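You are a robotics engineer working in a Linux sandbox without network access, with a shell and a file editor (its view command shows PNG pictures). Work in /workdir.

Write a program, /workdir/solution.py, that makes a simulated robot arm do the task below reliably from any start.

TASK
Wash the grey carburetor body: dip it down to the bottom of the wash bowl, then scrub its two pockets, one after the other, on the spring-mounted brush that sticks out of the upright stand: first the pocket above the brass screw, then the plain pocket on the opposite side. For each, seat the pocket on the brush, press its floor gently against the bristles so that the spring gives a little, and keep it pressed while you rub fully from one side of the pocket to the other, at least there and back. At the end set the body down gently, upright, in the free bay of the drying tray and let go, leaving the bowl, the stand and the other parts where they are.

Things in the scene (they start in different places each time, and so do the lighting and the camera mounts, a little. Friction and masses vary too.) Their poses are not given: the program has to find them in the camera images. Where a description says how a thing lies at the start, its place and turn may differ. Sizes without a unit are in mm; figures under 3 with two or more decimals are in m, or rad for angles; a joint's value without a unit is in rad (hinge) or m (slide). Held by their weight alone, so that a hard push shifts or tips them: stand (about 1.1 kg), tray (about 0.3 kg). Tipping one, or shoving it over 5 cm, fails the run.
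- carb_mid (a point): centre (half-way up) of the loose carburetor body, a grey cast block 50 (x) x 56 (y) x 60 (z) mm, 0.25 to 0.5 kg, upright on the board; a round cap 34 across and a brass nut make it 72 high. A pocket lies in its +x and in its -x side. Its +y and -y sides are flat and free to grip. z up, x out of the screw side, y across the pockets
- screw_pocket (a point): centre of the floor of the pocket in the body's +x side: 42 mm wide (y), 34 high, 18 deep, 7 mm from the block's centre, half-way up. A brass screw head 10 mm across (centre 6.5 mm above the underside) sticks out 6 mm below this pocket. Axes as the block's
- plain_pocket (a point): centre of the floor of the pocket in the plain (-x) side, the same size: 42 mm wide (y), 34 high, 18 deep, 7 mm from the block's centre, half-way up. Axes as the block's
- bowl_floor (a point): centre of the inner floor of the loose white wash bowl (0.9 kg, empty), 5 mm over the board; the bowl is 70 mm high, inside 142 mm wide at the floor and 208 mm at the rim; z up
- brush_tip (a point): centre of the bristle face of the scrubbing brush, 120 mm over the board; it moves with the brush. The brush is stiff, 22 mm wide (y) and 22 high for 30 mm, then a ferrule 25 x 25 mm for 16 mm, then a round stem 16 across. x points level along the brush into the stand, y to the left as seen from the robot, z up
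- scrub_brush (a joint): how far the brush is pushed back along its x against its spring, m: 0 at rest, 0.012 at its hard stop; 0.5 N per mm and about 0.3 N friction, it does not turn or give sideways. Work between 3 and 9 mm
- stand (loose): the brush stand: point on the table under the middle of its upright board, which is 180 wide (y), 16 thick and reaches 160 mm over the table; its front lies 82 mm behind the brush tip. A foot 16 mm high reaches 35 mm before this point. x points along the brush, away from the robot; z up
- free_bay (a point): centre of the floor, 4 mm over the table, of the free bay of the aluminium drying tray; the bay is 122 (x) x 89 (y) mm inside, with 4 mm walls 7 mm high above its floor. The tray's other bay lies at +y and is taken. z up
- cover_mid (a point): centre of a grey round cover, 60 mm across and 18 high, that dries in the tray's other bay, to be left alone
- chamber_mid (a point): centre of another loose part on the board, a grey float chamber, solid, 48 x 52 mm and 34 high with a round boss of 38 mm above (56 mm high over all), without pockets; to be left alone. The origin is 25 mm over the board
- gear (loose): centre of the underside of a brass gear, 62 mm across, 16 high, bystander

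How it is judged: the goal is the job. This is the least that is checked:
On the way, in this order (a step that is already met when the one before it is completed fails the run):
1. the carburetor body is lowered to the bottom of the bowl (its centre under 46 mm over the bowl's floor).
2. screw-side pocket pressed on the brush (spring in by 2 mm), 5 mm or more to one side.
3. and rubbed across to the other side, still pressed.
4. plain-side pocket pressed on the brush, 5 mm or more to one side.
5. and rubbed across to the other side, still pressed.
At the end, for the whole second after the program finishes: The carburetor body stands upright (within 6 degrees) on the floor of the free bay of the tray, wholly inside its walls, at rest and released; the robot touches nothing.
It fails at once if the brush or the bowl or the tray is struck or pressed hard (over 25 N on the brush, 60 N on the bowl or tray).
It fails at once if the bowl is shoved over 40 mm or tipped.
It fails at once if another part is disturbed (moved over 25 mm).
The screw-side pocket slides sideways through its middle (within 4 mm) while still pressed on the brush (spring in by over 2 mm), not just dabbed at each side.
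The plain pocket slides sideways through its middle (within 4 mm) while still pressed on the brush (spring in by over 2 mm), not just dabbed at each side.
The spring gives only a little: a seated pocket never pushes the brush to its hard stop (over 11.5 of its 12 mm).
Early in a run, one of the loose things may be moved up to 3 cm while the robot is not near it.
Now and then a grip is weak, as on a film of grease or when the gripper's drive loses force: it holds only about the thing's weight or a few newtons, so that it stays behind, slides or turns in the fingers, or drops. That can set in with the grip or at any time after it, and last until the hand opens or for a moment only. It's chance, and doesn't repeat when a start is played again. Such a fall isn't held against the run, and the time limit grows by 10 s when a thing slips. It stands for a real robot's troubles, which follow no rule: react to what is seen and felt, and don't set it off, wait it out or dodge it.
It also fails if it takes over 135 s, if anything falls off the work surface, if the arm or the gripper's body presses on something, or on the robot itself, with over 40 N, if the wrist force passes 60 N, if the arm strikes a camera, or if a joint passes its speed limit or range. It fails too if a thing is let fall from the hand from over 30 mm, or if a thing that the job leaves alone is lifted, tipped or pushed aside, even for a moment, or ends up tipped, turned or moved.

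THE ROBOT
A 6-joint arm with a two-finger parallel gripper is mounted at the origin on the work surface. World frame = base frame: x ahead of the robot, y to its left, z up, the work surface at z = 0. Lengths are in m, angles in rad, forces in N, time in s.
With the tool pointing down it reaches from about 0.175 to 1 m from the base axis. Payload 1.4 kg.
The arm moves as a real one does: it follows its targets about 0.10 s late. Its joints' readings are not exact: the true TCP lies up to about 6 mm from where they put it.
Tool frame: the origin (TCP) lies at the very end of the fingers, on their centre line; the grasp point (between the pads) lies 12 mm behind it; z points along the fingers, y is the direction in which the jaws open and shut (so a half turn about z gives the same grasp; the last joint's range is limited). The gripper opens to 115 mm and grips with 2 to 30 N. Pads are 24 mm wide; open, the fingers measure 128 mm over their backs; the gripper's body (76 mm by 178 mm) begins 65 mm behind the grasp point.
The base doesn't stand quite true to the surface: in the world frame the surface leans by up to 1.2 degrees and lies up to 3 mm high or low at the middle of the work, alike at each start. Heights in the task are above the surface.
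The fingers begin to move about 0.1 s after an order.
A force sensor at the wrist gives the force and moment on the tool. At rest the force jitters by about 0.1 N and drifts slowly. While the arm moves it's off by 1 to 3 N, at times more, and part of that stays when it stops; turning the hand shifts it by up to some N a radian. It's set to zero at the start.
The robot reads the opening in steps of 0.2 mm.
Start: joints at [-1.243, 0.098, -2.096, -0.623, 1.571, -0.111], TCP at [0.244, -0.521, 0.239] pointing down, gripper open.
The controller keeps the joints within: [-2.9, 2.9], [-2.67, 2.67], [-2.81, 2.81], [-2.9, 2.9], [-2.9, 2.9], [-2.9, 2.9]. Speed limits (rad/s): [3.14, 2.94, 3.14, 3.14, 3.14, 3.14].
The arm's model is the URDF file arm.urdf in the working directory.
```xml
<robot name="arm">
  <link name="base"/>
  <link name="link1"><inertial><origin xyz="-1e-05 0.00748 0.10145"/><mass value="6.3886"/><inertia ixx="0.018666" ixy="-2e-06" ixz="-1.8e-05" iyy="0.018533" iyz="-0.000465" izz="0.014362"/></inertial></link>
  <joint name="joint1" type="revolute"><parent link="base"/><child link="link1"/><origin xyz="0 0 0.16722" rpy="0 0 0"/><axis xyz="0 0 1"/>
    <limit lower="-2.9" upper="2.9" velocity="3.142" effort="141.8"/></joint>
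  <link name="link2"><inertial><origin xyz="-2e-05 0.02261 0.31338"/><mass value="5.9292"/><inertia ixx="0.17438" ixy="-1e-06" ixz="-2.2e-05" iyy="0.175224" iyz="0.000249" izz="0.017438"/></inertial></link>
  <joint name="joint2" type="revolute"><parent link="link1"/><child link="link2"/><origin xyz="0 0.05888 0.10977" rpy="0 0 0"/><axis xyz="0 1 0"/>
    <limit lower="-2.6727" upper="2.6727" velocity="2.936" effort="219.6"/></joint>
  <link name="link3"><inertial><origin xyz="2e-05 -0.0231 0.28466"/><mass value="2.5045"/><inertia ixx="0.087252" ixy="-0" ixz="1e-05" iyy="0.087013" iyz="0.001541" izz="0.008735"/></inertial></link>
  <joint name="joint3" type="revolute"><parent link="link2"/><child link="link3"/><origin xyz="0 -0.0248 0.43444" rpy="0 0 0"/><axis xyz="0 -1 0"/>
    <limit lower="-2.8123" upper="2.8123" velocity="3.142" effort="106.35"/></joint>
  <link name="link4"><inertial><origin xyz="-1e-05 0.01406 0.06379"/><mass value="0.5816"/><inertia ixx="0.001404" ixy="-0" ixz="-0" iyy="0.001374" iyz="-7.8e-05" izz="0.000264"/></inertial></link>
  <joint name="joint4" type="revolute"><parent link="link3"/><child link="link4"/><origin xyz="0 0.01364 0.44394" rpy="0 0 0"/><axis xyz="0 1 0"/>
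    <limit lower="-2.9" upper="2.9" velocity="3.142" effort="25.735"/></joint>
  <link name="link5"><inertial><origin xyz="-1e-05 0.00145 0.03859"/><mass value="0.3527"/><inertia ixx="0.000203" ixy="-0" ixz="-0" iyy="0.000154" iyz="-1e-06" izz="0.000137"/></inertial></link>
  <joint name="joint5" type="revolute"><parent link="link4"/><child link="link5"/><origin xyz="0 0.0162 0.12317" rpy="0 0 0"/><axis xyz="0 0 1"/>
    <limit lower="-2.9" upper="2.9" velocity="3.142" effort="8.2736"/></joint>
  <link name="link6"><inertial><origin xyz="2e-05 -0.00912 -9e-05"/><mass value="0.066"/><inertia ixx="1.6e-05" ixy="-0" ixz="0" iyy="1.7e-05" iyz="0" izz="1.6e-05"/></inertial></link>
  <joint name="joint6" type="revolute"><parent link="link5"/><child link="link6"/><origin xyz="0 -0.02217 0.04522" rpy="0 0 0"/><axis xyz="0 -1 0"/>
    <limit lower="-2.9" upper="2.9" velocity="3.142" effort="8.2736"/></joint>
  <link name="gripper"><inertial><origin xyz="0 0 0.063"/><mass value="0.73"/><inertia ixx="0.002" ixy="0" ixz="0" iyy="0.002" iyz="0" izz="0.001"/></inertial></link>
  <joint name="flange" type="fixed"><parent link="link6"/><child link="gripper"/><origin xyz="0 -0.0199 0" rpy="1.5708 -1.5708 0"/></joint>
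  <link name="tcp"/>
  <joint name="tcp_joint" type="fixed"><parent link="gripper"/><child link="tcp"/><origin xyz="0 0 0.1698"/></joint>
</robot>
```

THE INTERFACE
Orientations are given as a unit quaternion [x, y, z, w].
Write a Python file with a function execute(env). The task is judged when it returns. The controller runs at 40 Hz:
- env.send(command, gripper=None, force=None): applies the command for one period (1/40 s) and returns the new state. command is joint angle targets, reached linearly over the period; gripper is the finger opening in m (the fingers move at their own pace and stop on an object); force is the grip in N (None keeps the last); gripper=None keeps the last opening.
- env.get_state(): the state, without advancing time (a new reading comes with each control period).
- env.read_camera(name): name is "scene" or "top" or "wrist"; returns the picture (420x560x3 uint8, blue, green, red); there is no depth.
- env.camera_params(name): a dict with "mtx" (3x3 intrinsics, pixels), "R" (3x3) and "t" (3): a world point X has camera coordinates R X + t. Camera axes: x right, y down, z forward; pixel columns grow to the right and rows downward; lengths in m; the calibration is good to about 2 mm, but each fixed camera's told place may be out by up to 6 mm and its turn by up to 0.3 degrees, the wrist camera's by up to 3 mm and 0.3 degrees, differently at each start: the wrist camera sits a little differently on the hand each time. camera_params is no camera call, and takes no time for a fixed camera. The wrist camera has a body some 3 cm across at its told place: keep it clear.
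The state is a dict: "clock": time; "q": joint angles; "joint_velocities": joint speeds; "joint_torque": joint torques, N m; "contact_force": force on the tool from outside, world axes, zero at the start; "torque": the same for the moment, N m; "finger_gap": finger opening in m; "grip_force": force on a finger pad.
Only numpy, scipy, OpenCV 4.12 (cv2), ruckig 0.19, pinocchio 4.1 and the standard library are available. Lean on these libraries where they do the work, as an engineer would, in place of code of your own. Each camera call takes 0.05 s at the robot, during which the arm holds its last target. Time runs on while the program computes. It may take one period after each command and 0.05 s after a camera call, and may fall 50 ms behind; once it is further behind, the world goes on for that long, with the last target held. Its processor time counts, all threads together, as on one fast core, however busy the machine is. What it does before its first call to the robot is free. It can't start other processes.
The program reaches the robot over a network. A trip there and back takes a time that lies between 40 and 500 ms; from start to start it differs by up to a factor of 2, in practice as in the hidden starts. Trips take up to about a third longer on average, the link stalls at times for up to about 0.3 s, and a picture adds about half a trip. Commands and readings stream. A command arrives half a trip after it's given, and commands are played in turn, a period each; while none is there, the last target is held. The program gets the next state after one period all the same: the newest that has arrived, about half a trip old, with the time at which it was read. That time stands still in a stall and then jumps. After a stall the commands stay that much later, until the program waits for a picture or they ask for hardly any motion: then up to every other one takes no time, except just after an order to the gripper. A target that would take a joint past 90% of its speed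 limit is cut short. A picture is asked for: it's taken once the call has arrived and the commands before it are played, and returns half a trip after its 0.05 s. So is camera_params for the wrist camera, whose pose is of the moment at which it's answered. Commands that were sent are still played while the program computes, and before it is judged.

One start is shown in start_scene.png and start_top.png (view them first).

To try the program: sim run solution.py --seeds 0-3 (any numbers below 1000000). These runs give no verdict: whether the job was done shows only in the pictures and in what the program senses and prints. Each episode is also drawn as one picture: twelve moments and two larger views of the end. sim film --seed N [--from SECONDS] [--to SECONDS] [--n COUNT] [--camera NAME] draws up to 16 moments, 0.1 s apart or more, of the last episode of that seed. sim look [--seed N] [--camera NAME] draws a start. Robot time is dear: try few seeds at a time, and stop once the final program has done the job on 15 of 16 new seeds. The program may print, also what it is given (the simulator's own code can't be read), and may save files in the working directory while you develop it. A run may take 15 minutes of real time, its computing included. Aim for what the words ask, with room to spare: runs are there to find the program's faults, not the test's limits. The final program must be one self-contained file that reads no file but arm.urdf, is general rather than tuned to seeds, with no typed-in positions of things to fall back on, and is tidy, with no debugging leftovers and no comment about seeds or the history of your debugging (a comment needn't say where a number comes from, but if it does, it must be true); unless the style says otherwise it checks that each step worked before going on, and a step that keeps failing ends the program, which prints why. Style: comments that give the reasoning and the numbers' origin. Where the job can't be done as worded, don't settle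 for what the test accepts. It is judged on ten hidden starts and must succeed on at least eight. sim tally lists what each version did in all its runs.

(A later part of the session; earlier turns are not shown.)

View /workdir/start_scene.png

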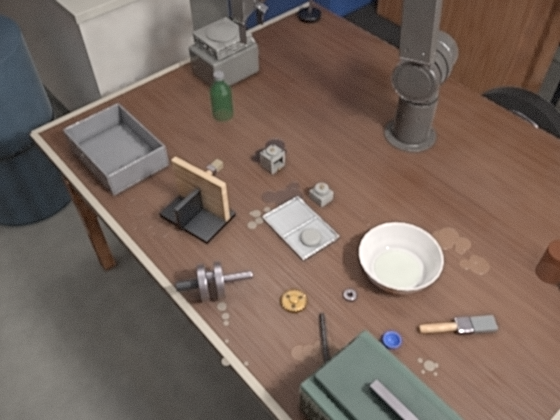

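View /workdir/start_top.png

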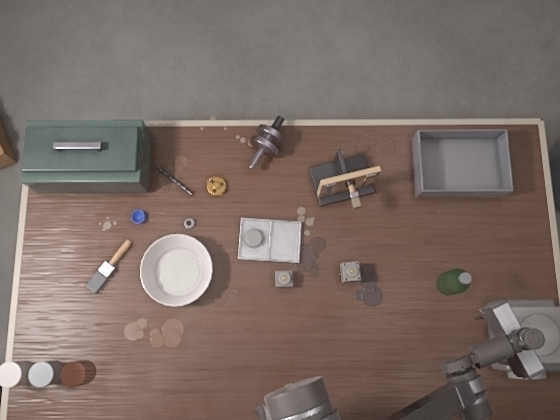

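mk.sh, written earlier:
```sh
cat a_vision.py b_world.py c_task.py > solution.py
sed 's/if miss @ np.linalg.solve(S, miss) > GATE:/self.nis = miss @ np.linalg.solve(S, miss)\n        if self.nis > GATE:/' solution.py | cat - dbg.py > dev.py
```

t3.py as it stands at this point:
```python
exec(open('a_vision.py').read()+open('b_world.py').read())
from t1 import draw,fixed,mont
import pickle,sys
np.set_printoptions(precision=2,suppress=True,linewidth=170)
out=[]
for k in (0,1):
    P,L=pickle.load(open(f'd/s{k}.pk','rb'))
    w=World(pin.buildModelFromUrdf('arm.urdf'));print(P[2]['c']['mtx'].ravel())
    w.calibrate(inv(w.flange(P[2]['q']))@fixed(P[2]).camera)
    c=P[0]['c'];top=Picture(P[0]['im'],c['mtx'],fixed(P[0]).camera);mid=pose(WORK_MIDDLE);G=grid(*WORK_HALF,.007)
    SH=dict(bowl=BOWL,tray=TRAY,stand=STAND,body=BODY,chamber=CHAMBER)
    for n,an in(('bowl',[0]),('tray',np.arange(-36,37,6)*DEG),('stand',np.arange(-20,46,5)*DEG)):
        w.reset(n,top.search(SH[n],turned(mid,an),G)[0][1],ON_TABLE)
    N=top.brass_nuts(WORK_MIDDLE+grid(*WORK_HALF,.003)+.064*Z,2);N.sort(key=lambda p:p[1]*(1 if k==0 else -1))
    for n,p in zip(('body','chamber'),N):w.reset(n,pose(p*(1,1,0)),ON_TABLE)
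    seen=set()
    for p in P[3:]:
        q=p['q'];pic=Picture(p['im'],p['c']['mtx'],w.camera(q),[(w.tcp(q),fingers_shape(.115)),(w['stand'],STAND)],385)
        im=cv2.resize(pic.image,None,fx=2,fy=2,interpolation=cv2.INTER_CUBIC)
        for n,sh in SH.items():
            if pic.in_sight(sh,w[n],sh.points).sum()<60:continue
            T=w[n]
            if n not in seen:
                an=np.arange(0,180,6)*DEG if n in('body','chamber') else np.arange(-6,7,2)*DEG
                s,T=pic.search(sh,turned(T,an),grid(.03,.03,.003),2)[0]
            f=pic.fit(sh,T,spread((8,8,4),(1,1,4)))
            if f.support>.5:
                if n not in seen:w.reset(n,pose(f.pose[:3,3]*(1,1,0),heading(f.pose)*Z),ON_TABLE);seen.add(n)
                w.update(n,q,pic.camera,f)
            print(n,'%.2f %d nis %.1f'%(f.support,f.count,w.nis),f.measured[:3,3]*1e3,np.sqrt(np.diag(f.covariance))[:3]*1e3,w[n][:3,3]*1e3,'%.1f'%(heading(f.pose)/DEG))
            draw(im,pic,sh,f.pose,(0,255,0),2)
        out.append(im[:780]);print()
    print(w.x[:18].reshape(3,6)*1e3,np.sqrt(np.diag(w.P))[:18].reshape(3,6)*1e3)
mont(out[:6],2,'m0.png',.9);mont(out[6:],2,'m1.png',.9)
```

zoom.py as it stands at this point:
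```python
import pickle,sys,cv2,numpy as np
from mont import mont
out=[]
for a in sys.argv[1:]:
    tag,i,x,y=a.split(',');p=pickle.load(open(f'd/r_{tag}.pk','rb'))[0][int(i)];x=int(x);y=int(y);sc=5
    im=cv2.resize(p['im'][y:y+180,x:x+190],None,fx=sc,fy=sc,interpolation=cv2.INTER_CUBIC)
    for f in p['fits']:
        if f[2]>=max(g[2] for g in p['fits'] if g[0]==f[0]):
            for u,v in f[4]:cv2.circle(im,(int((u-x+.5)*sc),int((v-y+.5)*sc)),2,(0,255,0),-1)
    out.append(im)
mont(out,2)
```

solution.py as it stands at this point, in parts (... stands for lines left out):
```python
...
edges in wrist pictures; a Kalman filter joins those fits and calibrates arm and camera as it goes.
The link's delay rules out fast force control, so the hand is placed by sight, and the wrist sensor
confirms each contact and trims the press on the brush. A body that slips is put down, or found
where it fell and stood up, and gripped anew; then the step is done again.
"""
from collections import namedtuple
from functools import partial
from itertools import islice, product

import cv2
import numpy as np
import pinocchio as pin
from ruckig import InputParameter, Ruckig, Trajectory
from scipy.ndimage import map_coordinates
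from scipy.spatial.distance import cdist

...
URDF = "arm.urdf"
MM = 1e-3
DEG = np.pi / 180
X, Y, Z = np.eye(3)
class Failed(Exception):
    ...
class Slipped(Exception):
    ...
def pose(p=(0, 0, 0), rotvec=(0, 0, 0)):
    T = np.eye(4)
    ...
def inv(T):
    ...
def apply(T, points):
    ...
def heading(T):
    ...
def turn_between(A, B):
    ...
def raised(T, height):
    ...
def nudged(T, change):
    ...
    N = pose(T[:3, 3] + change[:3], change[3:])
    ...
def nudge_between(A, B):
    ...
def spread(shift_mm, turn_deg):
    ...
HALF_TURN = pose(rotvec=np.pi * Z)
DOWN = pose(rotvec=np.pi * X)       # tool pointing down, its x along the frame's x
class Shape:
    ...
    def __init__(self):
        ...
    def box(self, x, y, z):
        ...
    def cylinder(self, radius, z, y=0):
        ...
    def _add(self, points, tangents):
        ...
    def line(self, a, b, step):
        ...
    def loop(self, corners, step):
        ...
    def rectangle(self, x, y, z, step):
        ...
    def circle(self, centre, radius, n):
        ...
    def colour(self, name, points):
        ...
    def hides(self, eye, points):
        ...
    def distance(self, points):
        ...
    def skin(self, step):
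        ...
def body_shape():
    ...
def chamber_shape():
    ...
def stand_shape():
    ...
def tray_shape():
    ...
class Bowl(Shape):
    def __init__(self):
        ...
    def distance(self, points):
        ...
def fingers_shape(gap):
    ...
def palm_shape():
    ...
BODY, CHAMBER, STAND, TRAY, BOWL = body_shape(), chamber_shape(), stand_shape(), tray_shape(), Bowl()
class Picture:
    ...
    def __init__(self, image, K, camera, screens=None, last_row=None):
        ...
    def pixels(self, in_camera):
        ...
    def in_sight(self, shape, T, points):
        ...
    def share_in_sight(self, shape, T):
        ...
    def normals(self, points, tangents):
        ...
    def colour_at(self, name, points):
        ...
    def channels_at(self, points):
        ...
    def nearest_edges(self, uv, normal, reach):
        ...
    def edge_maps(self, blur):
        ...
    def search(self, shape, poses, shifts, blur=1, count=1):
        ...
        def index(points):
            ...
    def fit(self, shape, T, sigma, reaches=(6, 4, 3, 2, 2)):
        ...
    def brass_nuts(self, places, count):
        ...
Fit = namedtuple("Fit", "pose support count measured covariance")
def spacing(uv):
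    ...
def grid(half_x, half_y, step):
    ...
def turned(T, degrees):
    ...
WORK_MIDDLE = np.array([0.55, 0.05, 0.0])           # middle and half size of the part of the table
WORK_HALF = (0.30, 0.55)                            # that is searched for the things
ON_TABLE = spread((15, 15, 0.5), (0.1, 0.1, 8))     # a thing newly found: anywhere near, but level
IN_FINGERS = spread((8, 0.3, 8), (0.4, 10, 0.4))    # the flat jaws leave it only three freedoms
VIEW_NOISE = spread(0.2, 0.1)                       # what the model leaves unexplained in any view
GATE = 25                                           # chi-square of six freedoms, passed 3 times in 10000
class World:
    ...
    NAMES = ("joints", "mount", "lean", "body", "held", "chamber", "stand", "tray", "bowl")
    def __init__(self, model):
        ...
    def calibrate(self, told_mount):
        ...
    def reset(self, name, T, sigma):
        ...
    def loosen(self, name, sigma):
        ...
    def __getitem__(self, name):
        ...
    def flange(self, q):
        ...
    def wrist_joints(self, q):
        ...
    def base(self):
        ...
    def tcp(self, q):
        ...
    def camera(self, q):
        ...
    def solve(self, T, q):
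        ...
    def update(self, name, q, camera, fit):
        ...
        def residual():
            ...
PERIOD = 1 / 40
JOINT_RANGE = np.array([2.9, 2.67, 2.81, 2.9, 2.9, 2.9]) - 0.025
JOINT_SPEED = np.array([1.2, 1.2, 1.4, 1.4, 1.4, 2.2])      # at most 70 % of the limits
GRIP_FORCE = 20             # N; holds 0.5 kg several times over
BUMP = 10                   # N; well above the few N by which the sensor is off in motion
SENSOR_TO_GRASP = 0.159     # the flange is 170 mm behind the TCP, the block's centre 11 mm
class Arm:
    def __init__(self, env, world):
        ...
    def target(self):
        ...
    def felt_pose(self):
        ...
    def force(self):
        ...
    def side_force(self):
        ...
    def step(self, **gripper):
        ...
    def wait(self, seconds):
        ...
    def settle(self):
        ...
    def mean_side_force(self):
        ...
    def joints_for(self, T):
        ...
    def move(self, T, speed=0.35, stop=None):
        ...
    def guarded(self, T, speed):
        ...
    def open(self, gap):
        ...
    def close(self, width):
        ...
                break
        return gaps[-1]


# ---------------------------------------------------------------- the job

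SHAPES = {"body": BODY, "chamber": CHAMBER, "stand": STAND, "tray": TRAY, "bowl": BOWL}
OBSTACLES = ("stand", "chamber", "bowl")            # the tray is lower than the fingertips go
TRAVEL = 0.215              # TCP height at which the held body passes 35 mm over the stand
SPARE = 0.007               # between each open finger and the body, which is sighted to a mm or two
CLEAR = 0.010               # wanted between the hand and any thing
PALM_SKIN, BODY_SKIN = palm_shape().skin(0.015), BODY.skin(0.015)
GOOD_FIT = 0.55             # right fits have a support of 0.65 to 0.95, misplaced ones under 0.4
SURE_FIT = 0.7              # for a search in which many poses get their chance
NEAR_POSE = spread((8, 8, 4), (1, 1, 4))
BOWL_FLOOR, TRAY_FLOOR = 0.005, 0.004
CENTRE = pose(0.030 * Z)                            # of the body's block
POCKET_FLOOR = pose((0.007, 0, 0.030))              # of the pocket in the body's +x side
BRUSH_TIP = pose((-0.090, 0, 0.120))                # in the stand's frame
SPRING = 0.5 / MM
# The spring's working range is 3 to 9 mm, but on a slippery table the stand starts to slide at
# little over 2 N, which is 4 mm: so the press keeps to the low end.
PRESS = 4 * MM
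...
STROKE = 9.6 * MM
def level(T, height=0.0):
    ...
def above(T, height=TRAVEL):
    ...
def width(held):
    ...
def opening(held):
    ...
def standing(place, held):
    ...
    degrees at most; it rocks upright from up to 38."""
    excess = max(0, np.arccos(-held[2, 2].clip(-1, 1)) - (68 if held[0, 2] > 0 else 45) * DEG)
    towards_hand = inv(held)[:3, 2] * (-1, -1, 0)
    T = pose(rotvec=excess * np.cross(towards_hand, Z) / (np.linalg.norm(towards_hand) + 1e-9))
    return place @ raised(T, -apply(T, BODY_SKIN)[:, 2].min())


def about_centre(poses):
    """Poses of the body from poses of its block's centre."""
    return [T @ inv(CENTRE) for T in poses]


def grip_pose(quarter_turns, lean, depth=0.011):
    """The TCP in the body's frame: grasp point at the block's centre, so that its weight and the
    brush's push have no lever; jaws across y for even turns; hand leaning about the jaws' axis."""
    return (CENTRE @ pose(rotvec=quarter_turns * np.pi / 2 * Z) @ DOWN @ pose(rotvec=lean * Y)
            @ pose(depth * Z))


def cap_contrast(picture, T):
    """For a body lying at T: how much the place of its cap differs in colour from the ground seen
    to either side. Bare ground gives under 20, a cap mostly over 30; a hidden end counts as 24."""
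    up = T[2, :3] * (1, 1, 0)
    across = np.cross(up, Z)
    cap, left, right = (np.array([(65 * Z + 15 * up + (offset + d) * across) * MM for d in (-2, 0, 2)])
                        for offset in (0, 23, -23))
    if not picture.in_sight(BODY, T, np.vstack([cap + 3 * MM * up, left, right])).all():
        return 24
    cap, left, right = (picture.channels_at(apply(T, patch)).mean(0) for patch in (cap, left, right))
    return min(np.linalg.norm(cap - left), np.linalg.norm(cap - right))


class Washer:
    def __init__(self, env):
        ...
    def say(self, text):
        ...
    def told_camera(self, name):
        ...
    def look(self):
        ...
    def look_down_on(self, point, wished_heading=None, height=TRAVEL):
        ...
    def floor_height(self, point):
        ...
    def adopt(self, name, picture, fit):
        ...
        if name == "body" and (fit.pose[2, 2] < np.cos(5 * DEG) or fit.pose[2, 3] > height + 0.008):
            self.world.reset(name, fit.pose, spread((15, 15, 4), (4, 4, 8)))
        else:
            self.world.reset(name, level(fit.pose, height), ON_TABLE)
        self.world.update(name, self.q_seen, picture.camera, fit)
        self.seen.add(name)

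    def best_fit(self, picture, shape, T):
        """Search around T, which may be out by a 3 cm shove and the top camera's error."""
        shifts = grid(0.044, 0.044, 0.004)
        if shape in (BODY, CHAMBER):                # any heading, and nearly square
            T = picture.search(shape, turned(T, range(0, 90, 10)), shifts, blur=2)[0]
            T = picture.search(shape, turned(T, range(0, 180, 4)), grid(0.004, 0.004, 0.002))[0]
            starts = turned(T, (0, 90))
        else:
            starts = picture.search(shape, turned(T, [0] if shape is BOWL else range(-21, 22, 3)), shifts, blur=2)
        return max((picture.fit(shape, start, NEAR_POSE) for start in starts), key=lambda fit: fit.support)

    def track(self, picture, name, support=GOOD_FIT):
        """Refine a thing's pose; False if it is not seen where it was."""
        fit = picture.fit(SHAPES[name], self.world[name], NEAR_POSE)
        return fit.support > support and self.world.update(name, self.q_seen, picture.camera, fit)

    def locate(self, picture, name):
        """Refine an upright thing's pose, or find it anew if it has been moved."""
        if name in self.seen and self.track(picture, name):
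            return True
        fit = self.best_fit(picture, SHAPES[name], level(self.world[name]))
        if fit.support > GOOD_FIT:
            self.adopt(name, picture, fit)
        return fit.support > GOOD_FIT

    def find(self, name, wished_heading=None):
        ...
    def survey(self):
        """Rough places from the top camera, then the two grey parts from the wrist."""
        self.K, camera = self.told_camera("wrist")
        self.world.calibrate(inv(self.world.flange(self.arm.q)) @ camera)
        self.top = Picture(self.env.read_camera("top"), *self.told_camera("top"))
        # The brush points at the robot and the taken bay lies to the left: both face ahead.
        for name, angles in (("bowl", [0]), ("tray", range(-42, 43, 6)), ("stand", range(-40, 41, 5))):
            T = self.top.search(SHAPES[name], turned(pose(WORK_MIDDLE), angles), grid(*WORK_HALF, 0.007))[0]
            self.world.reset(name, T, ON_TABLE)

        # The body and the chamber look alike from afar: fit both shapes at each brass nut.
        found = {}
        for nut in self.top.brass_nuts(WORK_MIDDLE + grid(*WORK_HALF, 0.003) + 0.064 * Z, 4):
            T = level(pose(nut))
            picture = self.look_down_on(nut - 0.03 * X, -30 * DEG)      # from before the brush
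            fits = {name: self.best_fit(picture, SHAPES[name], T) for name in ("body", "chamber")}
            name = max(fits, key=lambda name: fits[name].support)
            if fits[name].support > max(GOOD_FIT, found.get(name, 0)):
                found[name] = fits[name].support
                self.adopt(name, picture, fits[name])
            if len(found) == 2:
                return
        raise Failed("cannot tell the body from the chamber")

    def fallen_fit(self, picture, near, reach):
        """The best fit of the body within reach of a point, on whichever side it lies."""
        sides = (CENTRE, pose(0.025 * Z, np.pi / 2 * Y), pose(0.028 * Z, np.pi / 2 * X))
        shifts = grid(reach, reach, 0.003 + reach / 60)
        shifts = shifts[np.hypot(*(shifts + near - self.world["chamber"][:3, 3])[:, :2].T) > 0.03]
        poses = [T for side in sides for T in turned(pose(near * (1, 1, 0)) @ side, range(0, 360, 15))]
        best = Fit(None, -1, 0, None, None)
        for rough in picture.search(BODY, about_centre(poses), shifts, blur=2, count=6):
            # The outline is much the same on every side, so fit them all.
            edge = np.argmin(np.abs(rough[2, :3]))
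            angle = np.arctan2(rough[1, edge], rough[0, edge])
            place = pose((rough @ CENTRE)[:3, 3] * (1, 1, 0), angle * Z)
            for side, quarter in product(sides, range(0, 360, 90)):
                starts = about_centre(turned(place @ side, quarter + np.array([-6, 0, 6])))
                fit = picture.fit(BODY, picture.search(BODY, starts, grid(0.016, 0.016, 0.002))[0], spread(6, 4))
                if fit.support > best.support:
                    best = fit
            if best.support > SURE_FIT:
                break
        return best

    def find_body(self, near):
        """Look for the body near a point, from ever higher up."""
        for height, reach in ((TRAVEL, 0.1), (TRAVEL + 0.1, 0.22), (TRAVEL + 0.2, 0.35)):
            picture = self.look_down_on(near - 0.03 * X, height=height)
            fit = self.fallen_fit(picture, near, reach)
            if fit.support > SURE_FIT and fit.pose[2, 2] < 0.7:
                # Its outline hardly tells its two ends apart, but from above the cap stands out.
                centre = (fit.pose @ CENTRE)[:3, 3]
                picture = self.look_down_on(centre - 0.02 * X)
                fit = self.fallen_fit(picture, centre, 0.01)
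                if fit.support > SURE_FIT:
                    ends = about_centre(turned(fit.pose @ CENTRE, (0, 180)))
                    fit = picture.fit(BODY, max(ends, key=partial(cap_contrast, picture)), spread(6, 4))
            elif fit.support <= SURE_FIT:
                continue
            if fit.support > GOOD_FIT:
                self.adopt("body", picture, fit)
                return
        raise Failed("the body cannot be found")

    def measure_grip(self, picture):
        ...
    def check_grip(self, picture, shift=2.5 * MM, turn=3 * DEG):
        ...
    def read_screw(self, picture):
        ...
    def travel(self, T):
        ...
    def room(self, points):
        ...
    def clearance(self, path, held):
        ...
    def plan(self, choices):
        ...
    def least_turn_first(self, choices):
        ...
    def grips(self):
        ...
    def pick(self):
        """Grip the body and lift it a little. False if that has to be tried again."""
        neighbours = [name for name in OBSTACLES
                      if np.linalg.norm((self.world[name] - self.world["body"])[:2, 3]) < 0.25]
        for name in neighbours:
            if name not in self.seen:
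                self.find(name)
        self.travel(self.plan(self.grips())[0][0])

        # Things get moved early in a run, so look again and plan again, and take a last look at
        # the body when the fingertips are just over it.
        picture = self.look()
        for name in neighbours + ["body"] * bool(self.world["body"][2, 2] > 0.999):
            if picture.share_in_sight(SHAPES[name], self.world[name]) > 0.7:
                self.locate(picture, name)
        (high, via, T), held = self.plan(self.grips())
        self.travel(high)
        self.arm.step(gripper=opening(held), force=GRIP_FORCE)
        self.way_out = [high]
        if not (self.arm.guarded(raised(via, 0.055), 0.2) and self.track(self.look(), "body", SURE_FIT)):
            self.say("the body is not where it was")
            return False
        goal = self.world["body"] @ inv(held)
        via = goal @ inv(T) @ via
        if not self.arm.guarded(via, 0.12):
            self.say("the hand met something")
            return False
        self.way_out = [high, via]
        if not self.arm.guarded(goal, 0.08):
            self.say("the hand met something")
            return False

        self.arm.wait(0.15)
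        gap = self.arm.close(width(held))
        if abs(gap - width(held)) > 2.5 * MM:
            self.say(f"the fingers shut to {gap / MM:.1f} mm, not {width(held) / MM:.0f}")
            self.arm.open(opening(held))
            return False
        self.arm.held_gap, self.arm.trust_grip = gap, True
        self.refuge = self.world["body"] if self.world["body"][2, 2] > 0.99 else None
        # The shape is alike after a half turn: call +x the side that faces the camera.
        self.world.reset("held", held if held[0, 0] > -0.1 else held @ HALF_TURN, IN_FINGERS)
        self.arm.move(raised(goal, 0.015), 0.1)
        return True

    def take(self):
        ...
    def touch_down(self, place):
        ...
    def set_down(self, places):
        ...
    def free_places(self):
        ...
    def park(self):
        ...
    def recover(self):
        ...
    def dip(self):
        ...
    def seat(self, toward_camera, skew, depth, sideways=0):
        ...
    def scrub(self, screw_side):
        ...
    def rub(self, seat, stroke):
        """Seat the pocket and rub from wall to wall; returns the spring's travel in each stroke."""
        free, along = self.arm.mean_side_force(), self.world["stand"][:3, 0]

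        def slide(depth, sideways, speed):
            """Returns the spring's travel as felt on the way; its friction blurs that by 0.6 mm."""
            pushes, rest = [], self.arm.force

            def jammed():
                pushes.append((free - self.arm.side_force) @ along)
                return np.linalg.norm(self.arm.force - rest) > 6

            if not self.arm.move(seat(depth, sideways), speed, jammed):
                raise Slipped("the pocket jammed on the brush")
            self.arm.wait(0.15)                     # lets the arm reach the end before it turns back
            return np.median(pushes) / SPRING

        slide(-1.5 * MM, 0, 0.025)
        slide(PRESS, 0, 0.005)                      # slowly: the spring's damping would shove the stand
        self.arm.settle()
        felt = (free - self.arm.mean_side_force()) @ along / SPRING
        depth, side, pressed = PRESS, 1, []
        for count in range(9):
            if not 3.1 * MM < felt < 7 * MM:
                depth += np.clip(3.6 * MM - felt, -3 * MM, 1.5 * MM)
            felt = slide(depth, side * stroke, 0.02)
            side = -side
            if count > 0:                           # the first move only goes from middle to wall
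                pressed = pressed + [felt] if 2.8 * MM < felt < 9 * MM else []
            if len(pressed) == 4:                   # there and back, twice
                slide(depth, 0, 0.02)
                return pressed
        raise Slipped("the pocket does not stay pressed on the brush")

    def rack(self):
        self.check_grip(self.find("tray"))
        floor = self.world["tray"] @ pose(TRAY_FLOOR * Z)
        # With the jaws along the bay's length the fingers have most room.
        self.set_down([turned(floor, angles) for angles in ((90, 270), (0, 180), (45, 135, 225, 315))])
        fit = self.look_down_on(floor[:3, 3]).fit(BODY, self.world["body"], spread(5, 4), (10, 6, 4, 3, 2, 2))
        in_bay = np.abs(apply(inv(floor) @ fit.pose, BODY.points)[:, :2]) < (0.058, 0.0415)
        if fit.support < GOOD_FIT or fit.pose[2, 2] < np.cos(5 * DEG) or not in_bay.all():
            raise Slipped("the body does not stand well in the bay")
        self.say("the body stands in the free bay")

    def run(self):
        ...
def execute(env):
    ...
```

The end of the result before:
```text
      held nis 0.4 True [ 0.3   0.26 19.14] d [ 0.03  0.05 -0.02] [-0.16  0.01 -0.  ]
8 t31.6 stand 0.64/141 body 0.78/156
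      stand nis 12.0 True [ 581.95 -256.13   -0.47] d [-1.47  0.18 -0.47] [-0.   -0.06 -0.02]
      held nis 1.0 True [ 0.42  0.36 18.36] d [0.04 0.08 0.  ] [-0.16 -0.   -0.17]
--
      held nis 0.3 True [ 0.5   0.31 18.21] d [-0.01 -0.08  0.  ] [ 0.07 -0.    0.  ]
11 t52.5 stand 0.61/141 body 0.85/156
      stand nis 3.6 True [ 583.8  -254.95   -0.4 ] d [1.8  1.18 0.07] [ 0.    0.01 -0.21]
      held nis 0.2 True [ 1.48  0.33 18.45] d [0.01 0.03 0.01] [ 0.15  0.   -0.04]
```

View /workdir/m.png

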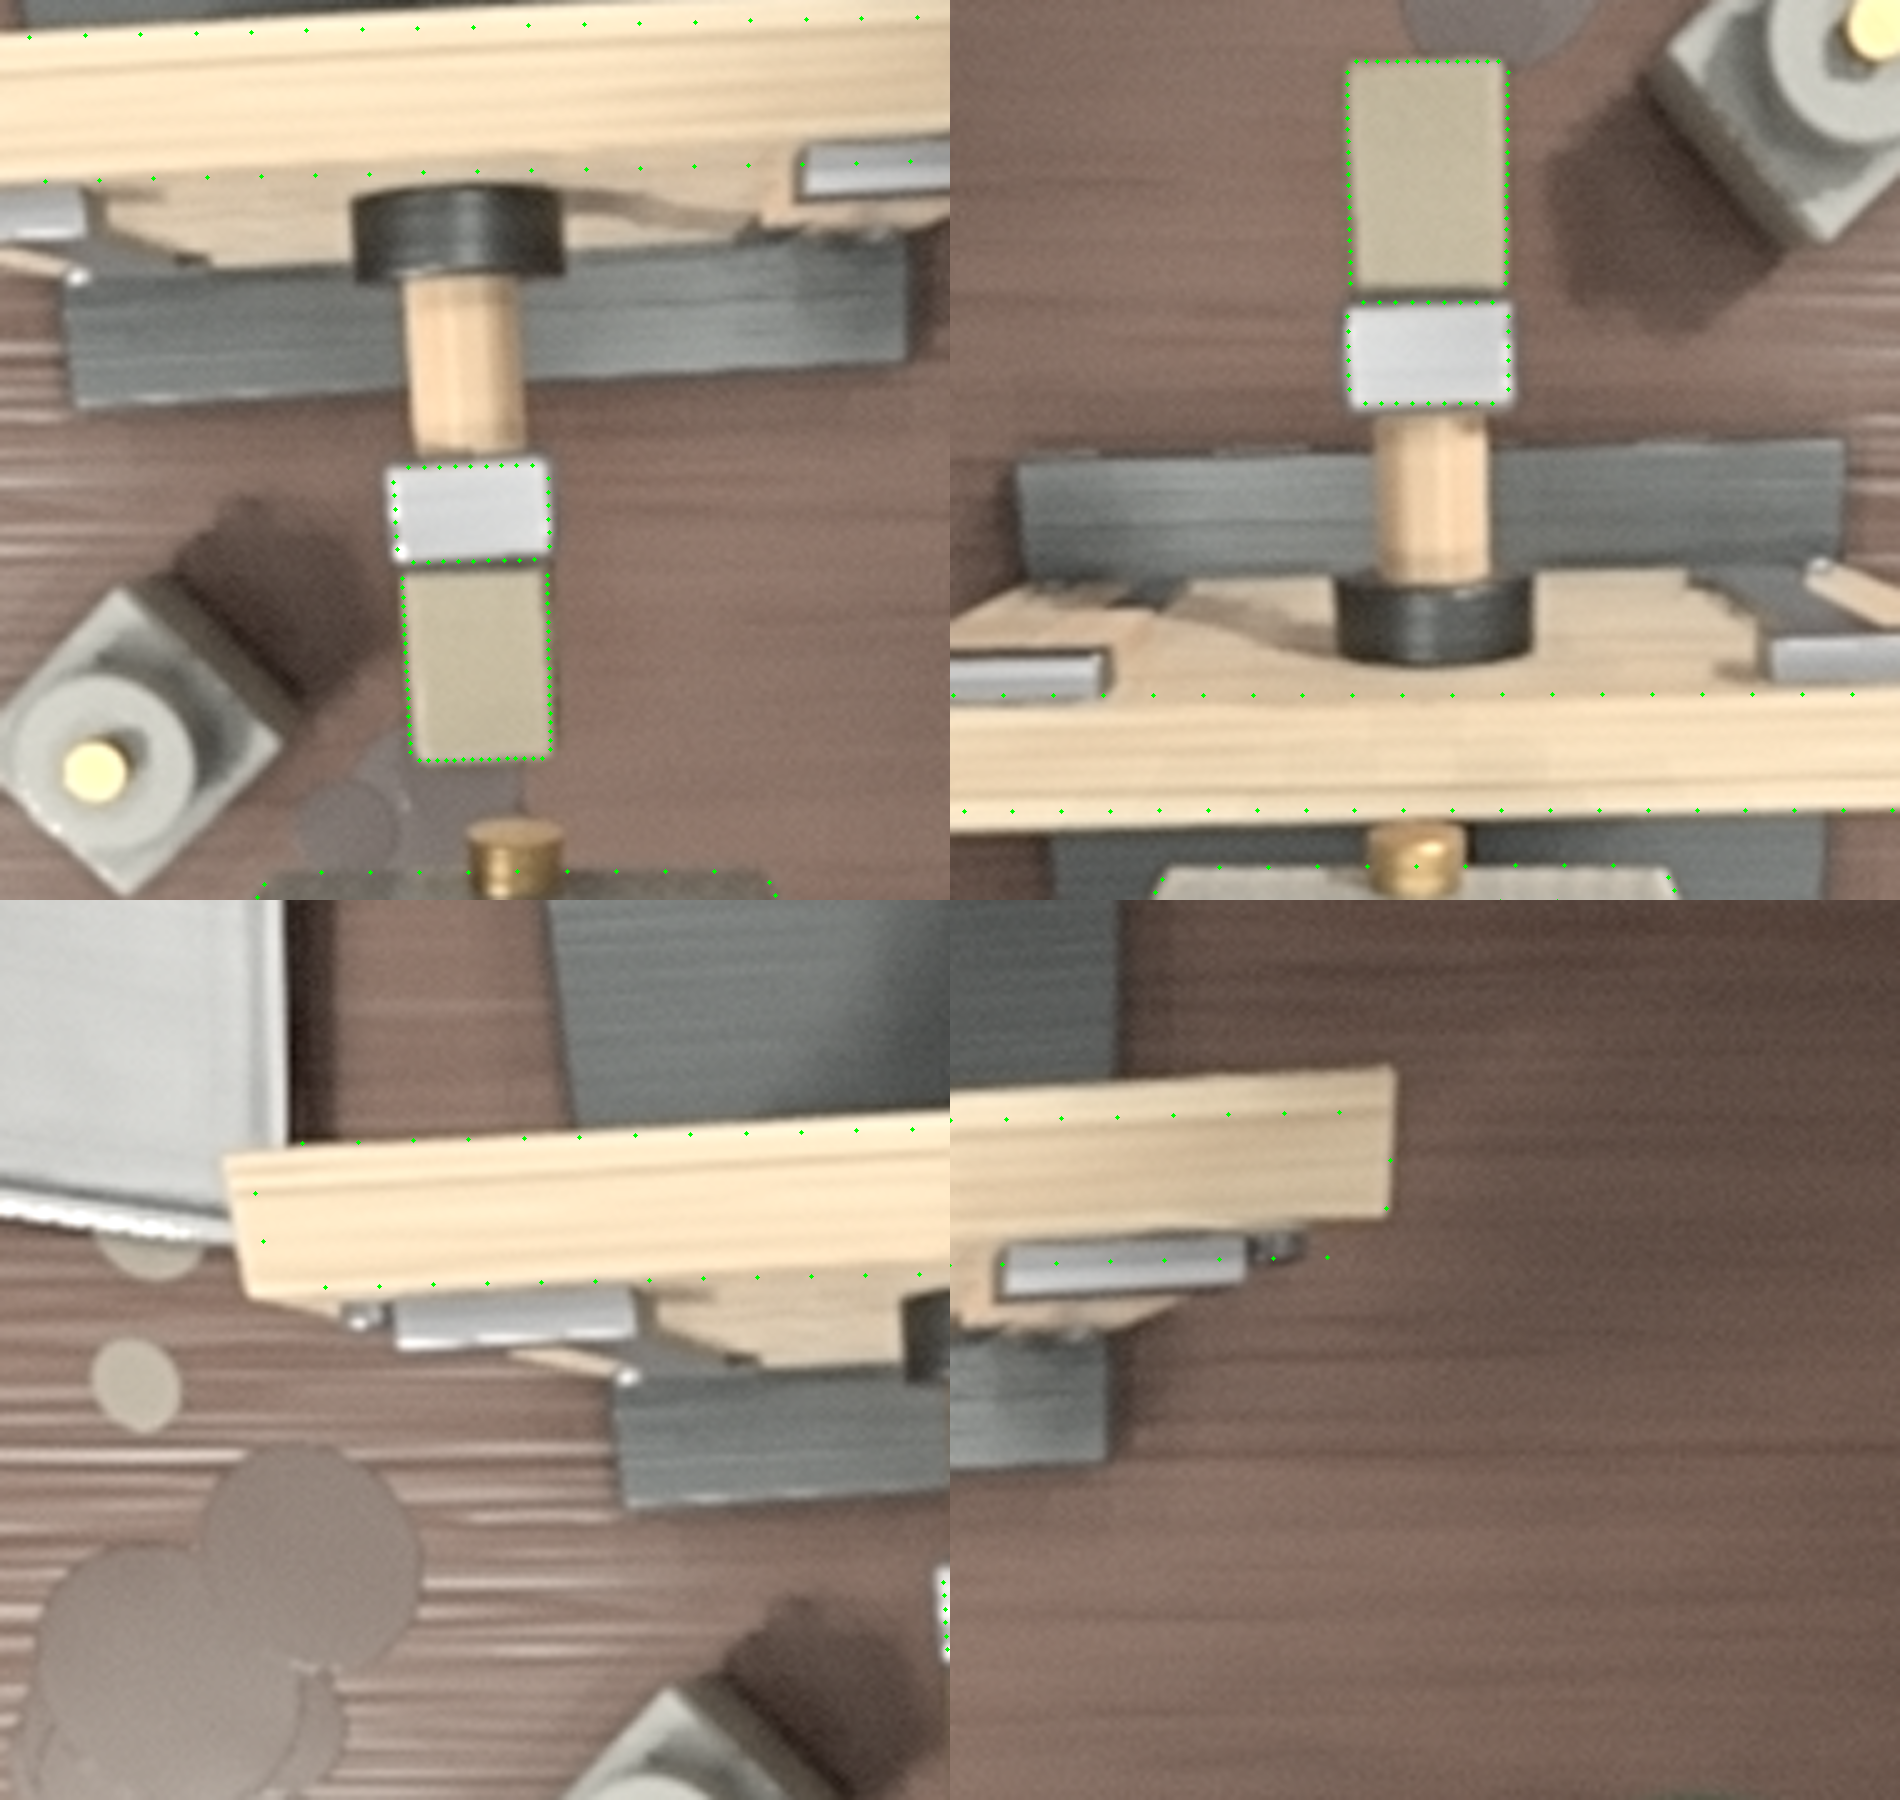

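```bash
cd /workdir; python3 - <<'E'
s=open('c_task.py').read()
def rep(a,b):
    global s
    assert a in s,a
    s=s.replace(a,b)
a=s.index("    def best_fit");b=s.index("    def track")
s=s[:a]+s[b:]
rep("self.best_fit(","search_and_fit(")
rep("fit = picture.fit(SHAPES[name], self.world[name], NEAR_POSE)","fit = refine(picture, SHAPES[name], self.world[name])")
rep('''def cap_contrast''','''def refine(picture, shape, T):
    """Fit a thing that is near T. The grain of the stand's board runs along its edges and can
    trap a fit, so that one starts from several headings."""
    starts = turned(T, (0, -1.5, 1.5, -3, 3)) if shape is STAND else [T]
    return max((picture.fit(shape, start, spread((8, 8, 4), (1, 1, 4))) for start in starts), key=SUPPORT)


def search_and_fit(picture, shape, T):
    """Fit an upright thing that may be off T by a 3 cm shove and the top camera's error."""
    shifts = grid(0.044, 0.044, 0.004)
    if shape in (BODY, CHAMBER):                    # any heading, and nearly square
        T = picture.search(shape, turned(T, range(0, 90, 10)), shifts, blur=2)[0]
        T = picture.search(shape, turned(T, range(0, 180, 4)), grid(0.004, 0.004, 0.002))[0]
        return max((refine(picture, shape, start) for start in turned(T, (0, 90))), key=SUPPORT)
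    headings = [0] if shape is BOWL else range(-21, 22, 3)
    return refine(picture, shape, picture.search(shape, turned(T, headings), shifts, blur=2)[0])


def fallen_fit(picture, near, reach):
    """The best fit of the body within reach of a point, on whichever side it lies."""
    sides = (CENTRE, pose(0.025 * Z, np.pi / 2 * Y), pose(0.028 * Z, np.pi / 2 * X))
    poses = [T for side in sides for T in turned(pose(near * (1, 1, 0)) @ side, range(0, 360, 15))]
    shifts, fits = grid(reach, reach, 0.003 + reach / 60), []
    for rough in picture.search(BODY, about_centre(poses), shifts, blur=2, count=6):
        # The outline is much the same on every side, so fit them all.
        edge = np.argmin(np.abs(rough[2, :3]))
        place = pose((rough @ CENTRE)[:3, 3] * (1, 1, 0), np.arctan2(rough[1, edge], rough[0, edge]) * Z)
        for side, quarter in product(sides, range(0, 360, 90)):
            starts = about_centre(turned(place @ side, quarter + np.array([-6, 0, 6])))
            start = picture.search(BODY, starts, grid(0.016, 0.016, 0.002))[0]
            fits.append(picture.fit(BODY, start, spread(6, 4)))
        if max(fits, key=SUPPORT).support > SURE_FIT:
            break
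    return max(fits, key=SUPPORT)


def cap_contrast''')
a=s.index("    def fallen_fit");b=s.index("    def find_body")
keep=s[a:b]
s=s[:a]+s[b:]
rep("self.fallen_fit(picture, near, reach)","fallen_fit(picture, near, reach, self.world[\"chamber\"][:3, 3])")
rep("self.fallen_fit(picture, centre, 0.01)","fallen_fit(picture, centre, 0.01, self.world[\"chamber\"][:3, 3])")
rep("def fallen_fit(picture, near, reach):","def fallen_fit(picture, near, reach, chamber):")
rep('''on whichever side it lies."""
    sides''','''on whichever side it lies. The chamber's
    place is left out."""
    sides''')
rep("reach / 60), []\n","reach / 60), []\n    shifts = shifts[np.hypot(*(near + shifts - chamber)[:, :2].T) > 0.03]\n")
rep("NEAR_POSE = spread((8, 8, 4), (1, 1, 4))\n",'SUPPORT = attrgetter("support")\n')
rep("GOOD_FIT = 0.55             # right fits have a support of 0.65 to 0.95, misplaced ones under 0.4","GOOD_FIT = 0.55             # right fits have a support of about 0.7 or more, misplaced ones mostly under 0.4")
a=s.index("        # The body and the chamber look alike");b=s.index("            name = max(fits")
s=s[:a]+'''        # The body and the chamber look alike from afar: fit both shapes at each brass nut, and
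        # under the brush, which can hide one from above.
        places = self.top.brass_nuts(WORK_MIDDLE + grid(*WORK_HALF, 0.003) + 0.064 * Z, 4)
        brush = (self.world["stand"] @ BRUSH_TIP)[:3, 3]
        found = {}
        for place in places[:2] + [brush] + places[2:]:
            if np.hypot(*(place - brush)[:2]) < 0.05:
                picture = self.look_down_on(place - 0.09 * X, -80 * DEG)
            else:
                picture = self.look_down_on(place - 0.02 * X, -30 * DEG)
            fits = {name: search_and_fit(picture, SHAPES[name], level(pose(place))) for name in ("body", "chamber")}
'''+s[b:]
rep("if fits[name].support > max(GOOD_FIT, found.get(name, 0)):","if fits[name].support > found.get(name, SURE_FIT):")
rep('''        for name in neighbours + ["body"] * bool(self.world["body"][2, 2] > 0.999):''','''        upright = self.world["body"][2, 2] > 0.999
        for name in neighbours + (["body"] if upright else []):''')
a=s.index("            if fit.support > SURE_FIT and fit.pose");b=s.index("        raise Failed(\"the body cannot be found\")")
s=s[:a]+'''            if fit.support < SURE_FIT:
                continue
            if fit.pose[2, 2] < 0.7:
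                # Lying, its outline hardly tells its ends apart, but from above the cap stands out.
                centre = (fit.pose @ CENTRE)[:3, 3]
                picture = self.look_down_on(centre - 0.02 * X)
                fit = fallen_fit(picture, centre, 0.01, self.world["chamber"][:3, 3])
                if fit.pose[2, 2] < 0.7:
                    ends = about_centre(turned(fit.pose @ CENTRE, (0, 180)))
                    fit = picture.fit(BODY, max(ends, key=partial(cap_contrast, picture)), spread(6, 4))
            if fit.support > GOOD_FIT:
                self.adopt("body", picture, fit)
                return
'''+s[b:]
rep('''    """The TCP in the body's frame: grasp point at the block's centre, so that its weight and the
    brush's push have no lever; jaws across y for even turns; hand leaning about the jaws' axis."""''','''    """The TCP in the body's frame, `depth` past the block's centre: at 11 mm the grasp point is
    at the centre, where weight and brush have no lever. The jaws lie across y for even turns,
    and the hand leans about their axis."""''')
rep("# the tray is lower than the fingertips go","# the tray's walls are lower than the fingertips go")
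rep('''def about_centre(poses):
    """Poses of the body from poses of its block's centre."""''','''def about_centre(poses):
    """Poses of the body from poses of its block's centre."""''')
rep('''        try:
            pressed''','''        try:
            # A skewed wall, 18 mm deep, meets the brush that much sooner.
            pressed''')
rep('''        in_bay = np''','''        # The bay's half sizes, less 3 mm.
        in_bay = np''')
rep('''            if not 3.1 * MM < felt < 7 * MM:
''','''            if not 3.1 * MM < felt < 7 * MM:        # follow a stand that gives way, but no further
''')
rep('''            if count > 0:                           # the first move only goes from middle to wall
''','''            # The first move only goes from the middle to a wall. A felt 2.8 mm is over 2 mm for sure.
            if count > 0:
''')
open('c_task.py','w').write(s)
s=open('a_vision.py').read();rep("islice, product\n","islice, product\nfrom operator import attrgetter\n");open('a_vision.py','w').write(s)
E
sh mk.sh; cat > t7.py <<'E'
exec(open('solution.py').read())
import pickle,glob
for tag in "3a2b 0433 f528 d62b e674 672e 65cd 9b17 2fdd a4a7 c9a5 d77f b1d1".split():
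    P=pickle.load(open(f'd/r_{tag}.pk','rb'))[0];o=tag
    for p in P:
        fs=[f for f in p['fits'] if f[0]=='stand']
        if not fs or not any(u[0]=='stand' for u in p['ups']):continue
        w=World(pin.buildModelFromUrdf(URDF));w.x=p['x'];w.anchor=p['anchor'];sc={'f':(w.tcp(p['q']),fingers_shape(p['gap']))}
        if p['gap']<.06:sc[BODY]=(w.tcp(p['q'])@w['held'],BODY)
        pic=Picture(p['im'],p['K'],p['cam'],sc,370);a=search_and_fit(pic,STAND,level(w['stand']));r=np.random.randn(3)
        b=refine(pic,STAND,nudged(level(a.pose),np.r_[r[:2]*.0015,0,0,0,r[2]*DEG]))
        o+=' | %.2f>%.2f,%.2f dy %.1f %.1f'%(fs[-1][2],a.support,b.support,(heading(a.pose)-heading(fs[-1][1]))/DEG,(heading(a.pose)-heading(b.pose))/DEG)
    print(o)
E
python3 t7.py; awk 'length>120' solution.py; python3 -m pyflakes solution.py 2>&1 | head; wc -l solution.py
```

```text
3a2b | 0.97>0.99,0.99 dy -0.0 -0.0 | 0.99>0.99,0.99 dy 0.0 0.0
0433 | 0.95>0.95,0.95 dy -0.0 -0.0 | 0.83>0.83,0.83 dy 0.0 0.0 | 0.95>0.95,0.95 dy 0.0 -0.0
f528 | 0.94>0.94,0.94 dy 0.0 -0.0 | 0.93>0.93,0.93 dy -0.0 -0.0
d62b | 0.64>0.93,0.93 dy 1.7 -0.0 | 0.61>0.91,0.91 dy 1.2 -0.0
e674 | 0.98>0.98,0.98 dy 0.0 0.0 | 0.87>0.88,0.87 dy -0.0 -0.0
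672e | 0.88>0.94,0.94 dy -0.2 -0.0 | 0.99>1.00,1.00 dy 0.0 0.0 | 0.93>0.93,0.93 dy 0.0 0.0 | 0.97>0.97,0.97 dy 0.0 -0.0
65cd | 0.85>0.85,0.86 dy 0.0 -0.0 | 0.90>0.90,0.89 dy 0.0 0.0 | 0.90>0.90,0.90 dy 0.0 -0.0
9b17 | 0.98>0.98,0.98 dy -0.0 0.0 | 0.99>1.00,1.00 dy -0.0 0.0 | 0.95>0.97,0.97 dy 0.1 -0.0 | 0.94>0.94,0.94 dy 0.0 -0.0 | 1.00>1.00,1.00 dy -0.0 0.0
2fdd | 0.89>0.89,0.89 dy 0.0 -0.0 | 0.85>0.90,0.91 dy -0.2 -0.0 | 0.91>0.92,0.91 dy 0.0 0.0 | 0.87>0.87,0.87 dy -0.0 -0.0
a4a7 | 0.74>0.75,0.74 dy -0.0 -0.0
c9a5 | 0.88>0.93,0.93 dy -0.0 0.0 | 0.90>0.93,0.92 dy 0.0 0.1 | 0.87>0.91,0.91 dy 0.0 0.0 | 0.86>0.91,0.91 dy 0.0 0.0
d77f | 0.99>0.99,0.99 dy 0.0 0.0 | 0.91>0.91,0.92 dy -0.0 -0.0
b1d1 | 0.89>0.92,0.92 dy 0.0 0.0 | 0.93>0.95,0.95 dy 0.0 0.0
1313 solution.py
```

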